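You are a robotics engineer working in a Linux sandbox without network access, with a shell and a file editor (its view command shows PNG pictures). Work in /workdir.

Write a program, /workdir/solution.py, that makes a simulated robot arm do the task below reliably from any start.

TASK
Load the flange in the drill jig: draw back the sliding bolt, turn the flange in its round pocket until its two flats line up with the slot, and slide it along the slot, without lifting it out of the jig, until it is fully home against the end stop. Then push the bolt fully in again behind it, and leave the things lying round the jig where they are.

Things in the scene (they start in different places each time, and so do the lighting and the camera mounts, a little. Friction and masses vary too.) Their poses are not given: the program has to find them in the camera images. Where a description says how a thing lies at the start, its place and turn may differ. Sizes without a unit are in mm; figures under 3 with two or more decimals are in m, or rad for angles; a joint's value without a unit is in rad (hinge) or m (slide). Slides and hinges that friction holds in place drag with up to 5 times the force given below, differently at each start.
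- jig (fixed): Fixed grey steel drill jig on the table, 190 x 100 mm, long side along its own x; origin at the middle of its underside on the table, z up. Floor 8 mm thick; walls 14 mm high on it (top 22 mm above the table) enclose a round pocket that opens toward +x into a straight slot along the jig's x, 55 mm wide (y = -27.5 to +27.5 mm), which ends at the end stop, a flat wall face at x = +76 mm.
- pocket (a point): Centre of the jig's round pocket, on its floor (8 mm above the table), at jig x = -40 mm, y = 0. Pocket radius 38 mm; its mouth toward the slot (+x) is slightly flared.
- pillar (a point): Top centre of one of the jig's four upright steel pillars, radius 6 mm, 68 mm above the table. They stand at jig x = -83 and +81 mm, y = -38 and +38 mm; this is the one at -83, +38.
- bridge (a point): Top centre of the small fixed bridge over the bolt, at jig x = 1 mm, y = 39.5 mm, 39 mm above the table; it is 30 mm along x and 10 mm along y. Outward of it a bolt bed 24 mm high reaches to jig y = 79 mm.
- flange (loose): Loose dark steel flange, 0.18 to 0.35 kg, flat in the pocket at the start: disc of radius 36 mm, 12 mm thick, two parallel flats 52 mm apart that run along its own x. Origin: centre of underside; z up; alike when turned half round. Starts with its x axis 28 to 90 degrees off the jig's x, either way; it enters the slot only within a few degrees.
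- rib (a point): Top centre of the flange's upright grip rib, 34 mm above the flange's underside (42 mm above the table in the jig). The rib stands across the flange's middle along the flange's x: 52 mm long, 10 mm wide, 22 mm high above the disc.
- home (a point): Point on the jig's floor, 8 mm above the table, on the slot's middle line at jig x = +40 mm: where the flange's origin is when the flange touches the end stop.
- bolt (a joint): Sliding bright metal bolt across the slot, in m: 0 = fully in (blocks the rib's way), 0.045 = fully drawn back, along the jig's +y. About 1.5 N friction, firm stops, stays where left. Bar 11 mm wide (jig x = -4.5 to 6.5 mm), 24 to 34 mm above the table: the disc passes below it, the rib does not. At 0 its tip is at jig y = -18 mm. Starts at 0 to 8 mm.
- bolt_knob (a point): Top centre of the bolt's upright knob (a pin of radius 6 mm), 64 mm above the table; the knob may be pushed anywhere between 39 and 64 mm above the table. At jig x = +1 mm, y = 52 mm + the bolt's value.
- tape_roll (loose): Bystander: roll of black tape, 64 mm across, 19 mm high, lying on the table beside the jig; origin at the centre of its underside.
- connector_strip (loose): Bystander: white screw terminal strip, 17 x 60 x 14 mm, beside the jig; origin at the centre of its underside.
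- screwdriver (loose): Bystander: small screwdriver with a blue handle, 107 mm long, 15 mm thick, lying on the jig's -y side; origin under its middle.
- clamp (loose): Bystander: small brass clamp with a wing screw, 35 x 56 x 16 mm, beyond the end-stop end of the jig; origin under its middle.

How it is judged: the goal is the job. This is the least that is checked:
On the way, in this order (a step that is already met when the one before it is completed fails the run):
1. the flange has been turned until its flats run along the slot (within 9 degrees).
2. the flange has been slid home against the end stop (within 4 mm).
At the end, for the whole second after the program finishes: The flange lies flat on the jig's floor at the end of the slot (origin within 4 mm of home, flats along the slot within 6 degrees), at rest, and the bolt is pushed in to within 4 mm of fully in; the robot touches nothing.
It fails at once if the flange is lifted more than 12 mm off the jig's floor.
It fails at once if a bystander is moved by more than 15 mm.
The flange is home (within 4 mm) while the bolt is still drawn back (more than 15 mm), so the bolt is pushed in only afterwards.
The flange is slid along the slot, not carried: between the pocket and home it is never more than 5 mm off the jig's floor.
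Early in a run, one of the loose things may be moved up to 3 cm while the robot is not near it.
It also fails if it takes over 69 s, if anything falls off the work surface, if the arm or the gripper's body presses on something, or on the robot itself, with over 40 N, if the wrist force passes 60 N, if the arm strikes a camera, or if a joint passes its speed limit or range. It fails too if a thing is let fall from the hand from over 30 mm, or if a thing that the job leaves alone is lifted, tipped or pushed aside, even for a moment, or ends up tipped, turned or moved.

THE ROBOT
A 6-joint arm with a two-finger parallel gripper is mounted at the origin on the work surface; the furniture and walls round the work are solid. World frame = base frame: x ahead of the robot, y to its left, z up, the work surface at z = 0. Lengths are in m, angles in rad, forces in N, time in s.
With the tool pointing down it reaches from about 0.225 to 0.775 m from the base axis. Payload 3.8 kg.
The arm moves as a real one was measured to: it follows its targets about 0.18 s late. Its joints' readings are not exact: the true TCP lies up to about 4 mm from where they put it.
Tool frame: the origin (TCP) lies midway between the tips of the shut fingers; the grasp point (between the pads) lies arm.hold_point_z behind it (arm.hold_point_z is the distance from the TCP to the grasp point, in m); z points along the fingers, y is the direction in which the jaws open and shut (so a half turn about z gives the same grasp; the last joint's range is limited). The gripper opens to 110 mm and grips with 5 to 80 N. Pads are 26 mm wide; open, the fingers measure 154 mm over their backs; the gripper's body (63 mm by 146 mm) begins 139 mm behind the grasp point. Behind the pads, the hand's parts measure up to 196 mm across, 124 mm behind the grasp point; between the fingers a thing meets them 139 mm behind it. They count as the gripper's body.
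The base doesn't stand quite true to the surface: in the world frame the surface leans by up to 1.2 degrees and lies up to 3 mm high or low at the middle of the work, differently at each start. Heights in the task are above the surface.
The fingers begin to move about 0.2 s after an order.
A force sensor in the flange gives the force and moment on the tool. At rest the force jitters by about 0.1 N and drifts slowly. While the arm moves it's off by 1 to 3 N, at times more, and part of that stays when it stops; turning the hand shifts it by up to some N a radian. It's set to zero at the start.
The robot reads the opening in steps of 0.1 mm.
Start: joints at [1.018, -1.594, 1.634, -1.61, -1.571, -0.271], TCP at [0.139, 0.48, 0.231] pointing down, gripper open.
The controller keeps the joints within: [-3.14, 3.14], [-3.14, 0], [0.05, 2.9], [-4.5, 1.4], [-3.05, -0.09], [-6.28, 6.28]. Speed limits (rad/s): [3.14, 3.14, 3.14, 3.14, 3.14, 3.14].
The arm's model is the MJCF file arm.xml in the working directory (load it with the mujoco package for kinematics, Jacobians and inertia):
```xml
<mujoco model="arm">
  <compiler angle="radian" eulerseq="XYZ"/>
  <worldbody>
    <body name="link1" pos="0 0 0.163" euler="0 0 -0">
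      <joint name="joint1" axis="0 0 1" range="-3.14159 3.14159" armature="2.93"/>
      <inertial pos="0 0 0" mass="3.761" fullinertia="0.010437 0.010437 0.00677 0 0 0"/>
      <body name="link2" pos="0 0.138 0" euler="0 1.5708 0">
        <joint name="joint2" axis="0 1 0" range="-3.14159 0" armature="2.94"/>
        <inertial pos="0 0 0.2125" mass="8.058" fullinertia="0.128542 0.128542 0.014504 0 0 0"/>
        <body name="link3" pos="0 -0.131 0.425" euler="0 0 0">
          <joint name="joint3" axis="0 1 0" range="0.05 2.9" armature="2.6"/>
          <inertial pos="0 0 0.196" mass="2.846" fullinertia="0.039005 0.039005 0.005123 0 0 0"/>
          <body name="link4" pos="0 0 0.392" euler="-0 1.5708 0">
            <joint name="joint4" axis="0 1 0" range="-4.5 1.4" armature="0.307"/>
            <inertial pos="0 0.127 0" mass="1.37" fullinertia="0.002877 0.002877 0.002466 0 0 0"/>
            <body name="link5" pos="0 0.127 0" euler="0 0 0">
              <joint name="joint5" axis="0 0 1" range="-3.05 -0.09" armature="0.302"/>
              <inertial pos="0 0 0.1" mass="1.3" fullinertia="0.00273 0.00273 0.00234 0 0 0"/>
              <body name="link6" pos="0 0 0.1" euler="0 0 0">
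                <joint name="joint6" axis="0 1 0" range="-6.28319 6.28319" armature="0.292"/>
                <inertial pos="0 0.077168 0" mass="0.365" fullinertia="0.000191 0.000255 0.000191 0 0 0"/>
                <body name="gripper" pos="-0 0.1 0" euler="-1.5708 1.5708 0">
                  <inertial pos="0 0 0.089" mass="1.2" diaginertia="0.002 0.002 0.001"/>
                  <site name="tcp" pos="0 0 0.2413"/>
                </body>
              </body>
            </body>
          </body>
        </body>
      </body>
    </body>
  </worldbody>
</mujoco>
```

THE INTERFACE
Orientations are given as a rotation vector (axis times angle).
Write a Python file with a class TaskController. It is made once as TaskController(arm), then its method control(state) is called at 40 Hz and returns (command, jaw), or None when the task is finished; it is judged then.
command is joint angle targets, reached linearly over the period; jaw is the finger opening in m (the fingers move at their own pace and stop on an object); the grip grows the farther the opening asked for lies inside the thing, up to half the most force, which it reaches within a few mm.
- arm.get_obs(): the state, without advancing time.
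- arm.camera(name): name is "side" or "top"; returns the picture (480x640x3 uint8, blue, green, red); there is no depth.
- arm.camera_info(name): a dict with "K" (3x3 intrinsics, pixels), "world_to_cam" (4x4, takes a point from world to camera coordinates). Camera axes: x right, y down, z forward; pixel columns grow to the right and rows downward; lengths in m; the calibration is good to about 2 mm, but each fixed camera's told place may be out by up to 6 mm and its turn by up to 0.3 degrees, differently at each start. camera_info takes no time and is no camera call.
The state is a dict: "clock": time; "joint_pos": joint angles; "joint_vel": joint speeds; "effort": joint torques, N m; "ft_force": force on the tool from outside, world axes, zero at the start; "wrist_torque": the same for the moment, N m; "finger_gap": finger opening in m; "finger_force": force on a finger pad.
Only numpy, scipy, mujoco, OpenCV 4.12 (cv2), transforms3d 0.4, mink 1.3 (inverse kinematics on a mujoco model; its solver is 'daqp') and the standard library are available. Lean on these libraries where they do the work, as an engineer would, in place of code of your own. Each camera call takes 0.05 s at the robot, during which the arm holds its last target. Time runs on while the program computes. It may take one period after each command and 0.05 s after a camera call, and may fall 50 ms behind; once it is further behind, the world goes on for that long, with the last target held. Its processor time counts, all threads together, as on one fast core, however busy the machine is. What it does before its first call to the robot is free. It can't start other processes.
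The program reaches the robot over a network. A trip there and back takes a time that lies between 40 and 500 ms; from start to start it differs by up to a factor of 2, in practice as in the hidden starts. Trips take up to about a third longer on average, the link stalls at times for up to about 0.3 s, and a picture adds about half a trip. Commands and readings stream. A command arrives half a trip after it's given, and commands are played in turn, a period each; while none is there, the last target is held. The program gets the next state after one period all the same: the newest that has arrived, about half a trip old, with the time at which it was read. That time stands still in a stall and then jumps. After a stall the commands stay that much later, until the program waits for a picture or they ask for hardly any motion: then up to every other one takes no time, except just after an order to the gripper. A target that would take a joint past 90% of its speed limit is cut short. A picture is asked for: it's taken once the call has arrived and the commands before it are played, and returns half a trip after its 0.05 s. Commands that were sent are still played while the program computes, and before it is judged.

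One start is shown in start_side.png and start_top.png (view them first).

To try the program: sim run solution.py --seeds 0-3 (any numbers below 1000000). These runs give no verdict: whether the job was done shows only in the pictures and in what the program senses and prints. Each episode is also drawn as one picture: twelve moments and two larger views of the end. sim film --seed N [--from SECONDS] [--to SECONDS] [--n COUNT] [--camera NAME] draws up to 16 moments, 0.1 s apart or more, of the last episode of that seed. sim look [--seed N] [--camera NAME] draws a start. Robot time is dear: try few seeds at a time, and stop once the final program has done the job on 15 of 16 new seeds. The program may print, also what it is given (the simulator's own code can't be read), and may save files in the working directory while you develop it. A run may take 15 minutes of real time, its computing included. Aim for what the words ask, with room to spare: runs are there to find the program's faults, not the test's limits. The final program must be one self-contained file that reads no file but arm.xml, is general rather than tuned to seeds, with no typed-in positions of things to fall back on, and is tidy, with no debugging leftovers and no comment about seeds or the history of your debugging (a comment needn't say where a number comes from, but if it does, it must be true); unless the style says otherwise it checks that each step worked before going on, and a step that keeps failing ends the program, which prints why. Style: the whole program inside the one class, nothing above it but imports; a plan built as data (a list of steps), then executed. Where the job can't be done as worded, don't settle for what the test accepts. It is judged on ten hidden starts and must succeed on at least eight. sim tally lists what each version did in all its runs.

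View /workdir/start_side.png

View /workdir/start_top.png

```bash
cd /workdir; ls -la; sim --help; cat arm.xml | head -5; nproc; python -V
```

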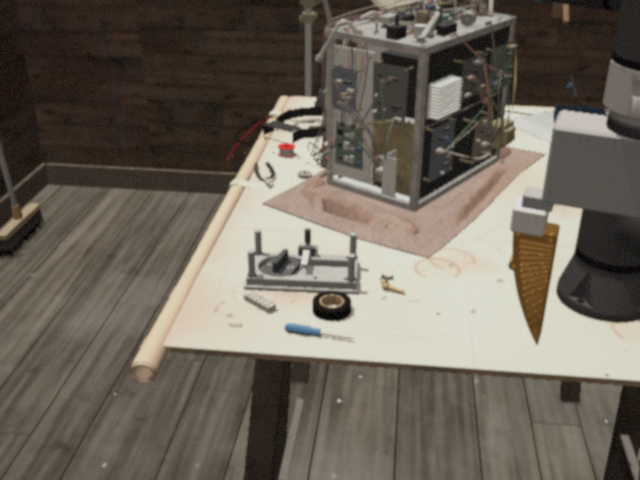

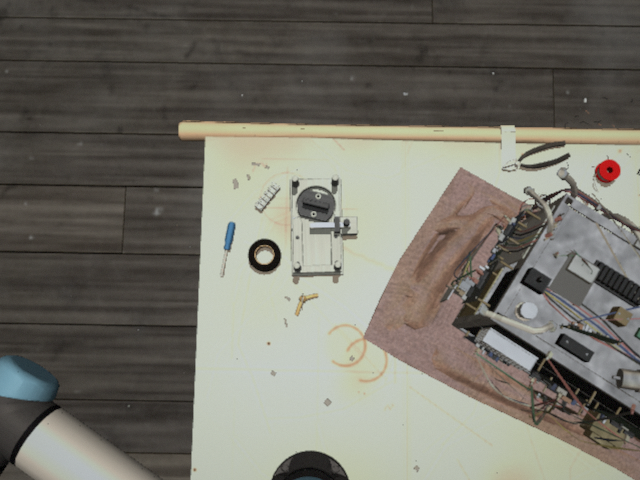

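```text
total 912
drwxr-xr-x  3 agent agent   4096 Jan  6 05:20 .
drwxr-xr-x 23 root  root    4096 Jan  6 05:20 ..
-rw-r--r--  1 agent agent   1907 Jan  1  1970 arm.xml
drwxr-xr-x  2 agent agent   4096 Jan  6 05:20 pics
-rw-r--r--  1 agent agent 473360 Jan  1  1970 start_side.png
-rw-r--r--  1 agent agent 442311 Jan  1  1970 start_top.png
usage: sim [-h] {run,look,film,tally} ...

positional arguments:
  {run,look,film,tally}

options:
  -h, --help            show this help message and exit
<mujoco model="arm">
  <compiler angle="radian" eulerseq="XYZ"/>
  <worldbody>
    <body name="link1" pos="0 0 0.163" euler="0 0 -0">
      <joint name="joint1" axis="0 0 1" range="-3.14159 3.14159" armature="2.93"/>
4
Python 3.13.15
```

```bash
cd /workdir; sim run --help; sim look --help; sim film --help; ls pics; for s in 0 1 2 3; do sim look --seed $s; done; ls pics
python -c "
import cv2
a=cv2.imread('start_top.png')[160:300,250:390];b=cv2.imread('start_side.png')[200:340,235:375]
import numpy as np
cv2.imwrite('z.png',np.hstack([cv2.resize(x,None,fx=6,fy=6,interpolation=cv2.INTER_CUBIC) for x in (a,b)]))"
```

View /workdir/z.png

```text
usage: sim run [-h] [--seeds SEEDS] [--film] program

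positional arguments:
  program

options:
  -h, --help     show this help message and exit
  --seeds SEEDS
  --film
usage: sim look [-h] [--seed SEED] [--camera CAMERA]

options:
  -h, --help       show this help message and exit
  --seed SEED
  --camera CAMERA
usage: sim film [-h] [--seed SEED] [--from START] [--to STOP] [--n N]
                [--camera CAMERA]

options:
  -h, --help       show this help message and exit
  --seed SEED
  --from START
  --to STOP
  --n N
  --camera CAMERA
picture: /workdir/pics/look_1.png
picture: /workdir/pics/look_2.png
picture: /workdir/pics/look_3.png
picture: /workdir/pics/look_4.png
look_1.png
look_2.png
look_3.png
look_4.png
```

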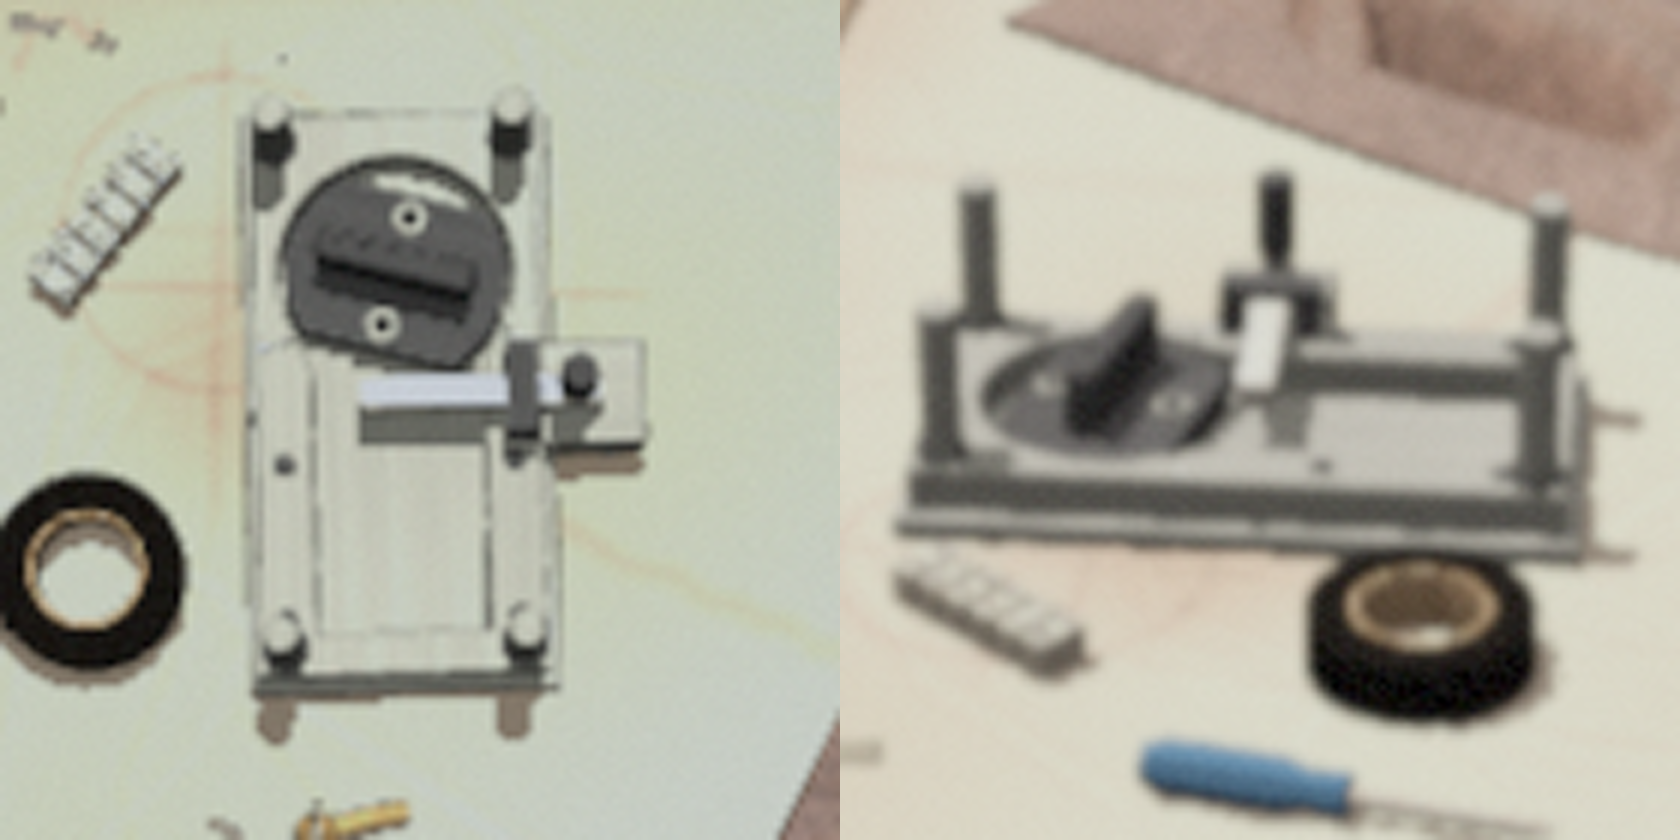

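```bash
cd /workdir; mkdir -p data dev; cat > dev/grab.py <<'E'
import numpy as np, pickle, time, glob
class TaskController:
    def __init__(s, arm):
        s.arm=arm
    def control(s, st):
        a=s.arm
        d={n:(a.camera(n),a.camera_info(n)) for n in ('top','side')}
        d['top2']=a.camera('top')
        d['st']=st
        i=len(glob.glob('/workdir/data/g*.pkl'))
        pickle.dump(d,open('/workdir/data/g%03d_%d.pkl'%(i,time.time_ns()%100000),'wb'))
        print(i,a.hold_point_z,st,d['top'][1],d['side'][1],a.get_obs()['clock'], [x for x in dir(a) if x[0]!='_'])
        return None
E
sim run dev/grab.py --seeds 0-11 | head -150; ls data
```

View /workdir/pics/look_2.png

```text
seed 0: ran (1.92 s)
  peaks (forces smoothed over 0.04 s; joint_speed as a share of its limit): {'wrist_N': 0.02, 'joint_speed': 0.0}
  printed:
    2 0.0189 {'clock': 0.0, 'joint_pos': array([ 1.017696, -1.594296,  1.633812, -1.610304, -1.5708  , -0.271308]), 'joint_vel': array([ 0.00113181, -0.00062532, -0.00206833, -0.00107946, -0.00178388,
           -0.00037926]), 'effort': array([ 2.06791885e-02, -2.38381335e+01, -2.45169214e+01, -2.80992465e+00,
           -2.81809608e-02,  1.23233920e-02]), 'ft_force': array([0., 0., 0.]), 'wrist_torque': array([-6.70160379e-05, -9.42937064e-04,  5.70392436e-04]), 'finger_force': 0.0, 'finger_gap': 0.11055899999999999} {'K': array([[718.89911777,   0.        , 322.08179572],
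           [  0.        , 718.89911777, 232.90859592],
           [  0.        ,   0.        ,   1.        ]]), 'world_to_cam': array([[ 2.60750505e-03, -9.99957301e-01, -8.86546260e-03,
            -6.02977087e-03],
           [-9.86580947e-01, -1.12510756e-03, -1.63269007e-01,
             4.89811943e-01],
           [ 1.63252061e-01,  9.17222125e-03, -9.86541755e-01,
             1.30794933e+00],
           [ 0.00000000e+00,  0.00000000e+00,  0.00000000e+00,
             1.00000000e+00]])} {'K': array([[781.1656185 ,   0.        , 327.69016945],
           [  0.        , 781.1656185 , 234.92406567],
           [  0.        ,   0.        ,   1.        ]]), 'world_to_cam': array([[-0.99216408, -0.12426059, -0.01302884,  0.45840851],
           [-0.0449682 ,  0.45243728, -0.89066176,  0.10055369],
           [ 0.11656889, -0.88309672, -0.45447979,  1.28126261],
           [ 0.        ,  0.        ,  0.        ,  1.        ]])} 0.575 ['Unreachable', 'camera', 'camera_info', 'get_obs', 'hold_point_z']
seed 1: ran (1.91 s)
  peaks (forces smoothed over 0.04 s; joint_speed as a share of its limit): {'wrist_N': 0.04, 'joint_speed': 0.0}
  printed:
    3 0.0189 {'clock': 0.0, 'joint_pos': array([ 1.017696, -1.594296,  1.6338  , -1.610304, -1.5708  , -0.271296]), 'joint_vel': array([-0.00025572,  0.00057127, -0.00201238, -0.00038591,  0.0024603 ,
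            0.00152985]), 'effort': array([-4.59559579e-01, -2.30640638e+01, -2.45657880e+01, -2.85515351e+00,
           -1.30595681e-02,  2.86242804e-02]), 'ft_force': array([0., 0., 0.]), 'wrist_torque': array([0.01092918, 0.0072857 , 0.00411823]), 'finger_force': 0.0, 'finger_gap': 0.11055899999999999} {'K': array([[718.89911777,   0.        , 322.08179572],
           [  0.        , 718.89911777, 232.90859592],
           [  0.        ,   0.        ,   1.        ]]), 'world_to_cam': array([[-0.01905474, -0.9998035 ,  0.00546525, -0.01332513],
           [-0.99223818,  0.01823815, -0.12300716,  0.45759724],
           [ 0.12288331, -0.0077667 , -0.99239073,  1.31966318],
           [ 0.        ,  0.        ,  0.        ,  1.        ]])} {'K': array([[781.1656185 ,   0.        , 327.69016945],
           [  0.        , 781.1656185 , 234.92406567],
           [  0.        ,   0.        ,   1.        ]]), 'world_to_cam': array([[-0.99408776, -0.10813702,  0.00979339,  0.4549974 ],
           [-0.05856394,  0.45803883, -0.88700095,  0.09894748],
           [ 0.09143188, -0.88233033, -0.46166373,  1.30595465],
           [ 0.        ,  0.        ,  0.        ,  1.        ]])} 0.5667 ['Unreachable', 'camera', 'camera_info', 'get_obs', 'hold_point_z']
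seed 2: ran (1.89 s)
  peaks (forces smoothed over 0.04 s; joint_speed as a share of its limit): {'wrist_N': 0.02, 'joint_speed': 0.0}
  printed:
    1 0.0189 {'clock': 0.0, 'joint_pos': array([ 1.017708, -1.594296,  1.6338  , -1.610304, -1.5708  , -0.271296]), 'joint_vel': array([-0.00094729, -0.00091403,  0.0013565 ,  0.00081244,  0.00155869,
           -0.00182383]), 'effort': array([ 1.38447536e-01, -2.40924874e+01, -2.45028469e+01, -2.79931233e+00,
           -2.02958865e-02, -2.21559908e-02]), 'ft_force': array([0., 0., 0.]), 'wrist_torque': array([-0.00016778,  0.00158777,  0.00119733]), 'finger_force': 0.0, 'finger_gap': 0.11055899999999999} {'K': array([[718.89911777,   0.        , 322.08179572],
           [  0.        , 718.89911777, 232.90859592],
           [  0.        ,   0.        ,   1.        ]]), 'world_to_cam': array([[-0.02906031, -0.99934842, -0.02140649, -0.00267648],
           [-0.98623094,  0.03215365, -0.16221799,  0.4737666 ],
           [ 0.16280058,  0.01639764, -0.98652273,  1.33142939],
           [ 0.        ,  0.        ,  0.        ,  1.        ]])} {'K': array([[781.1656185 ,   0.        , 327.69016945],
           [  0.        , 781.1656185 , 234.92406567],
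           [  0.        ,   0.        ,   1.        ]]), 'world_to_cam': array([[-0.99209662, -0.12243724, -0.02744853,  0.48615389],
           [-0.03364027,  0.47028587, -0.88187274,  0.08791676],
           [ 0.12088272, -0.87397959, -0.47068784,  1.28451233],
           [ 0.        ,  0.        ,  0.        ,  1.        ]])} 0.5417 ['Unreachable', 'camera', 'camera_info', 'get_obs', 'hold_point_z']
seed 3: ran (1.82 s)
  peaks (forces smoothed over 0.04 s; joint_speed as a share of its limit): {'wrist_N': 0.02, 'joint_speed': 0.0}
  printed:
    0 0.0189 {'clock': 0.0, 'joint_pos': array([ 1.017708, -1.594296,  1.6338  , -1.610304, -1.570788, -0.271296]), 'joint_vel': array([-0.00121104,  0.00101923,  0.00021245,  0.00092126, -0.00051152,
           -0.00110611]), 'effort': array([ 5.69589713e-01, -2.42120092e+01, -2.45007520e+01, -2.75937026e+00,
            4.19290505e-02, -4.40558796e-03]), 'ft_force': array([0., 0., 0.]), 'wrist_torque': array([-0.00860393,  0.00134761,  0.006559  ]), 'finger_force': 0.0, 'finger_gap': 0.11055899999999999} {'K': array([[718.89911777,   0.        , 322.08179572],
           [  0.        , 718.89911777, 232.90859592],
           [  0.        ,   0.        ,   1.        ]]), 'world_to_cam': array([[-0.0122352 , -0.99986999, -0.0105026 , -0.01135793],
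           [-0.98602907,  0.01380949, -0.16599992,  0.46916948],
           [ 0.16612337,  0.00832483, -0.98606984,  1.32063438],
           [ 0.        ,  0.        ,  0.        ,  1.        ]])} {'K': array([[781.1656185 ,   0.        , 327.69016945],
           [  0.        , 781.1656185 , 234.92406567],
           [  0.        ,   0.        ,   1.        ]]), 'world_to_cam': array([[-0.9878227 , -0.15552816,  0.00416084,  0.46742243],
           [-0.07603036,  0.4592217 , -0.88506204,  0.09727106],
           [ 0.13574132, -0.87460072, -0.46545448,  1.27598276],
           [ 0.        ,  0.        ,  0.        ,  1.        ]])} 0.4833 ['Unreachable', 'camera', 'camera_info', 'get_obs', 'hold_point_z']
seed 4: ran (1.77 s)
  peaks (forces smoothed over 0.04 s; joint_speed as a share of its limit): {'wrist_N': 0.04, 'joint_speed': 0.0}
  printed:
    4 0.0189 {'clock': 0.0, 'joint_pos': array([ 1.017696, -1.594296,  1.6338  , -1.610292, -1.5708  , -0.271296]), 'joint_vel': array([-3.12992805e-05,  9.36202308e-04, -1.45481788e-04, -1.40400305e-03,
           -8.18234139e-04,  2.03948638e-05]), 'effort': array([-3.35288070e-01, -2.31370647e+01, -2.45901467e+01, -2.84715364e+00,
           -5.75127820e-02, -1.68508339e-02]), 'ft_force': array([0., 0., 0.]), 'wrist_torque': array([ 0.00152627, -0.00285463,  0.01335829]), 'finger_force': 0.0, 'finger_gap': 0.11055899999999999} {'K': array([[718.89911777,   0.        , 322.08179572],
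           [  0.        , 718.89911777, 232.90859592],
           [  0.        ,   0.        ,   1.        ]]), 'world_to_cam': array([[-0.03253131, -0.99944139,  0.00765675, -0.01100191],
           [-0.98756919,  0.03096428, -0.15410483,  0.49427153],
           [ 0.15378166, -0.0125748 , -0.98802484,  1.30411701],
           [ 0.        ,  0.        ,  0.        ,  1.        ]])} {'K': array([[781.1656185 ,   0.        , 327.69016945],
           [  0.        , 781.1656185 , 234.92406567],
           [  0.        ,   0.        ,   1.        ]]), 'world_to_cam': array([[-0.98764851, -0.15224695,  0.0370309 ,  0.47146774],
           [-0.10093184,  0.43741579, -0.89357719,  0.1391824 ],
           [ 0.1198465 , -0.88627777, -0.44737962,  1.29553905],
           [ 0.        ,  0.        ,  0.        ,  1.        ]])} 0.4333 ['Unreachable', 'camera', 'camera_info', 'get_obs', 'hold_point_z']
seed 5: ran (2.06 s)
  peaks (forces smoothed over 0.04 s; joint_speed as a share of its limit): {'wrist_N': 0.03, 'joint_speed': 0.0}
  printed:
    6 0.0189 {'clock': 0.0, 'joint_pos': array([ 1.017708, -1.594296,  1.6338  , -1.610304, -1.5708  , -0.271308]), 'joint_vel': array([ 0.00075246,  0.00230658, -0.00074709, -0.00220414,  0.00090662,
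            0.00013521]), 'effort': array([ 2.92637027e-02, -2.42043851e+01, -2.45369421e+01, -2.77038255e+00,
           -6.94528832e-02,  1.43800504e-02]), 'ft_force': array([0., 0., 0.]), 'wrist_torque': array([-0.01285589, -0.00452156, -0.00109679]), 'finger_force': 0.0, 'finger_gap': 0.11055899999999999} {'K': array([[718.89911777,   0.        , 322.08179572],
           [  0.        , 718.89911777, 232.90859592],
           [  0.        ,   0.        ,   1.        ]]), 'world_to_cam': array([[-0.01967587, -0.99967419, -0.01625988, -0.01095923],
           [-0.98515752,  0.02215875, -0.1702165 ,  0.47972625],
           [ 0.17052134,  0.01266938, -0.98527253,  1.32670412],
           [ 0.        ,  0.        ,  0.        ,  1.        ]])} {'K': array([[781.1656185 ,   0.        , 327.69016945],
           [  0.        , 781.1656185 , 234.92406567],
           [  0.        ,   0.        ,   1.        ]]), 'world_to_cam': array([[-0.99462835, -0.10142136, -0.02069163,  0.46597087],
           [-0.03054465,  0.47857562, -0.8775149 ,  0.07361944],
           [ 0.09890127, -0.87216919, -0.47910276,  1.28586849],
           [ 0.        ,  0.        ,  0.        ,  1.        ]])} 0.7083 ['Unreachable', 'camera', 'camera_info', 'get_obs', 'hold_point_z']
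seed 6: ran (1.74 s)
  peaks (forces smoothed over 0.04 s; joint_speed as a share of its limit): {'wrist_N': 0.02, 'joint_speed': 0.0}
  printed:
    5 0.0189 {'clock': 0.0, 'joint_pos': array([ 1.017696, -1.594308,  1.6338  , -1.610304, -1.5708  , -0.271296]), 'joint_vel': array([-0.00118717,  0.0019852 , -0.0002911 , -0.00038911, -0.00073578,
            0.00060621]), 'effort': array([-4.06229045e-01, -2.33384316e+01, -2.45672491e+01, -2.80630784e+00,
           -1.57933175e-02,  1.37977752e-02]), 'ft_force': array([0., 0., 0.]), 'wrist_torque': array([ 0.0015901 , -0.00860337,  0.00593234]), 'finger_force': 0.0, 'finger_gap': 0.11055899999999999} {'K': array([[718.89911777,   0.        , 322.08179572],
           [  0.        , 718.89911777, 232.90859592],
           [  0.        ,   0.        ,   1.        ]]), 'world_to_cam': array([[ 0.02361789, -0.99970888, -0.00493448, -0.03764756],
           [-0.9896273 , -0.02267952, -0.14185713,  0.46758566],
           [ 0.14170392,  0.00823366, -0.98987484,  1.34323794],
           [ 0.        ,  0.        ,  0.        ,  1.        ]])} {'K': array([[781.1656185 ,   0.        , 327.69016945],
           [  0.        , 781.1656185 , 234.92406567],
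           [  0.        ,   0.        ,   1.        ]]), 'world_to_cam': array([[-0.99093991, -0.13368966,  0.01285213,  0.46340536],
           [-0.07494399,  0.47100675, -0.87894029,  0.09670541],
           [ 0.11145179, -0.8719402 , -0.47675862,  1.29200549],
           [ 0.        ,  0.        ,  0.        ,  1.        ]])} 0.4083 ['Unreachable', 'camera', 'camera_info', 'get_obs', 'hold_point_z']
seed 7: ran (1.9 s)
  peaks (forces smoothed over 0.04 s; joint_speed as a share of its limit): {'wrist_N': 0.02, 'joint_speed': 0.0}
  printed:
    7 0.0189 {'clock': 0.0, 'joint_pos': array([ 1.017696, -1.594296,  1.6338  , -1.610304, -1.5708  , -0.271308]), 'joint_vel': array([-0.00108422,  0.000228  ,  0.00081543, -0.00028556,  0.00226115,
           -0.00175157]), 'effort': array([  0.30420994, -24.30191516, -24.50998289,  -2.71489303,
            -0.03424076,  -0.04277703]), 'ft_force': array([0., 0., 0.]), 'wrist_torque': array([ 0.01013842, -0.00353383, -0.00936085]), 'finger_force': 0.0, 'finger_gap': 0.11055899999999999} {'K': array([[718.89911777,   0.        , 322.08179572],
           [  0.        , 718.89911777, 232.90859592],
           [  0.        ,   0.        ,   1.        ]]), 'world_to_cam': array([[-0.01577659, -0.99983693,  0.00878694, -0.03394098],
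           [-0.98762355,  0.01421114, -0.15619786,  0.46709034],
           [ 0.15604752, -0.01114246, -0.9876867 ,  1.30193689],
           [ 0.        ,  0.        ,  0.        ,  1.        ]])} {'K': array([[781.1656185 ,   0.        , 327.69016945],
           [  0.        , 781.1656185 , 234.92406567],
           [  0.        ,   0.        ,   1.        ]]), 'world_to_cam': array([[-0.98919874, -0.14634463,  0.00831265,  0.46039252],
           [-0.07428858,  0.45164199, -0.88910107,  0.11657472],
           [ 0.12636083, -0.8801152 , -0.45763542,  1.25649632],
           [ 0.        ,  0.        ,  0.        ,  1.        ]])} 0.5583 ['Unreachable', 'camera', 'camera_info', 'get_obs', 'hold_point_z']
seed 8: ran (1.72 s)
  peaks (forces smoothed over 0.04 s; joint_speed as a share of its limit): {'wrist_N': 0.02, 'joint_speed': 0.0}
  printed:
    8 0.0189 {'clock': 0.0, 'joint_pos': array([ 1.017696, -1.594296,  1.633788, -1.610292, -1.5708  , -0.271296]), 'joint_vel': array([-0.00072342,  0.00084761,  0.0003536 , -0.0002728 ,  0.00061545,
            0.00032572]), 'effort': array([-2.00444809e-01, -2.33428630e+01, -2.46222368e+01, -2.77926637e+00,
           -5.33908202e-02, -1.08269989e-02]), 'ft_force': array([0., 0., 0.]), 'wrist_torque': array([-0.00963781,  0.00337537,  0.00204665]), 'finger_force': 0.0, 'finger_gap': 0.11055899999999999} {'K': array([[718.89911777,   0.        , 322.08179572],
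           [  0.        , 718.89911777, 232.90859592],
           [  0.        ,   0.        ,   1.        ]]), 'world_to_cam': array([[-0.02855953, -0.9995239 ,  0.01167591, -0.01465272],
           [-0.98541732,  0.02619249, -0.16812691,  0.48304224],
           [ 0.16774104, -0.01630727, -0.98569621,  1.3201792 ],
           [ 0.        ,  0.        ,  0.        ,  1.        ]])} {'K': array([[781.1656185 ,   0.        , 327.69016945],
           [  0.        , 781.1656185 , 234.92406567],
           [  0.        ,   0.        ,   1.        ]]), 'world_to_cam': array([[-0.99291123, -0.11866471, -0.00678079,  0.48274615],
           [-0.04837073,  0.45552995, -0.88890536,  0.09084821],
           [ 0.10857055, -0.88227612, -0.4580407 ,  1.29636134],
           [ 0.        ,  0.        ,  0.        ,  1.        ]])} 0.4 ['Unreachable', 'camera', 'camera_info', 'get_obs', 'hold_point_z']
seed 9: ran (1.76 s)
  peaks (forces smoothed over 0.04 s; joint_speed as a share of its limit): {'wrist_N': 0.03, 'joint_speed': 0.0}
g000_51301.pkl
g001_93625.pkl
g002_10331.pkl
g003_77120.pkl
g004_86418.pkl
g005_86649.pkl
g006_89062.pkl
g007_79291.pkl
g008_49064.pkl
g009_11625.pkl
g010_79493.pkl
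g011_2012.pkl
```

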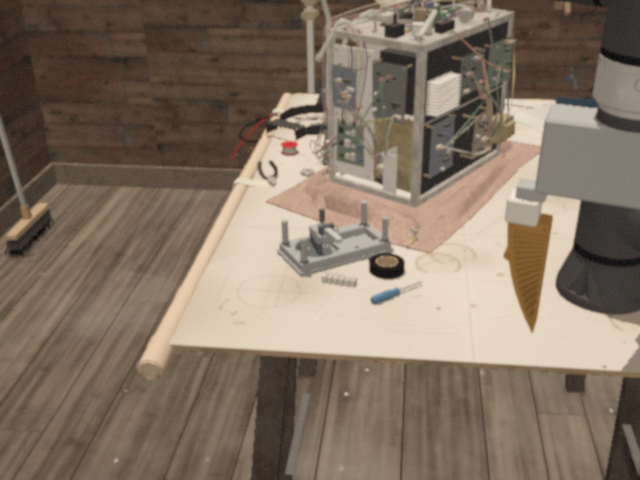

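```bash
cd /workdir; cat > dev/mont.py <<'E'
import pickle,glob,cv2,numpy as np
D=[pickle.load(open(f,'rb')) for f in sorted(glob.glob('data/g*.pkl'))]
for n,(y0,y1,x0,x1) in dict(top=(130,340,210,450),side=(170,350,200,440)).items():
    T=[cv2.resize(d[n][0][y0:y1,x0:x1],None,fx=2,fy=2,interpolation=cv2.INTER_CUBIC) for d in D]
    cv2.imwrite(f'm_{n}.png',np.vstack([np.hstack(T[i:i+4]) for i in range(0,12,4)]))
E
python dev/mont.py
```

View /workdir/m_top.png

View /workdir/m_side.png

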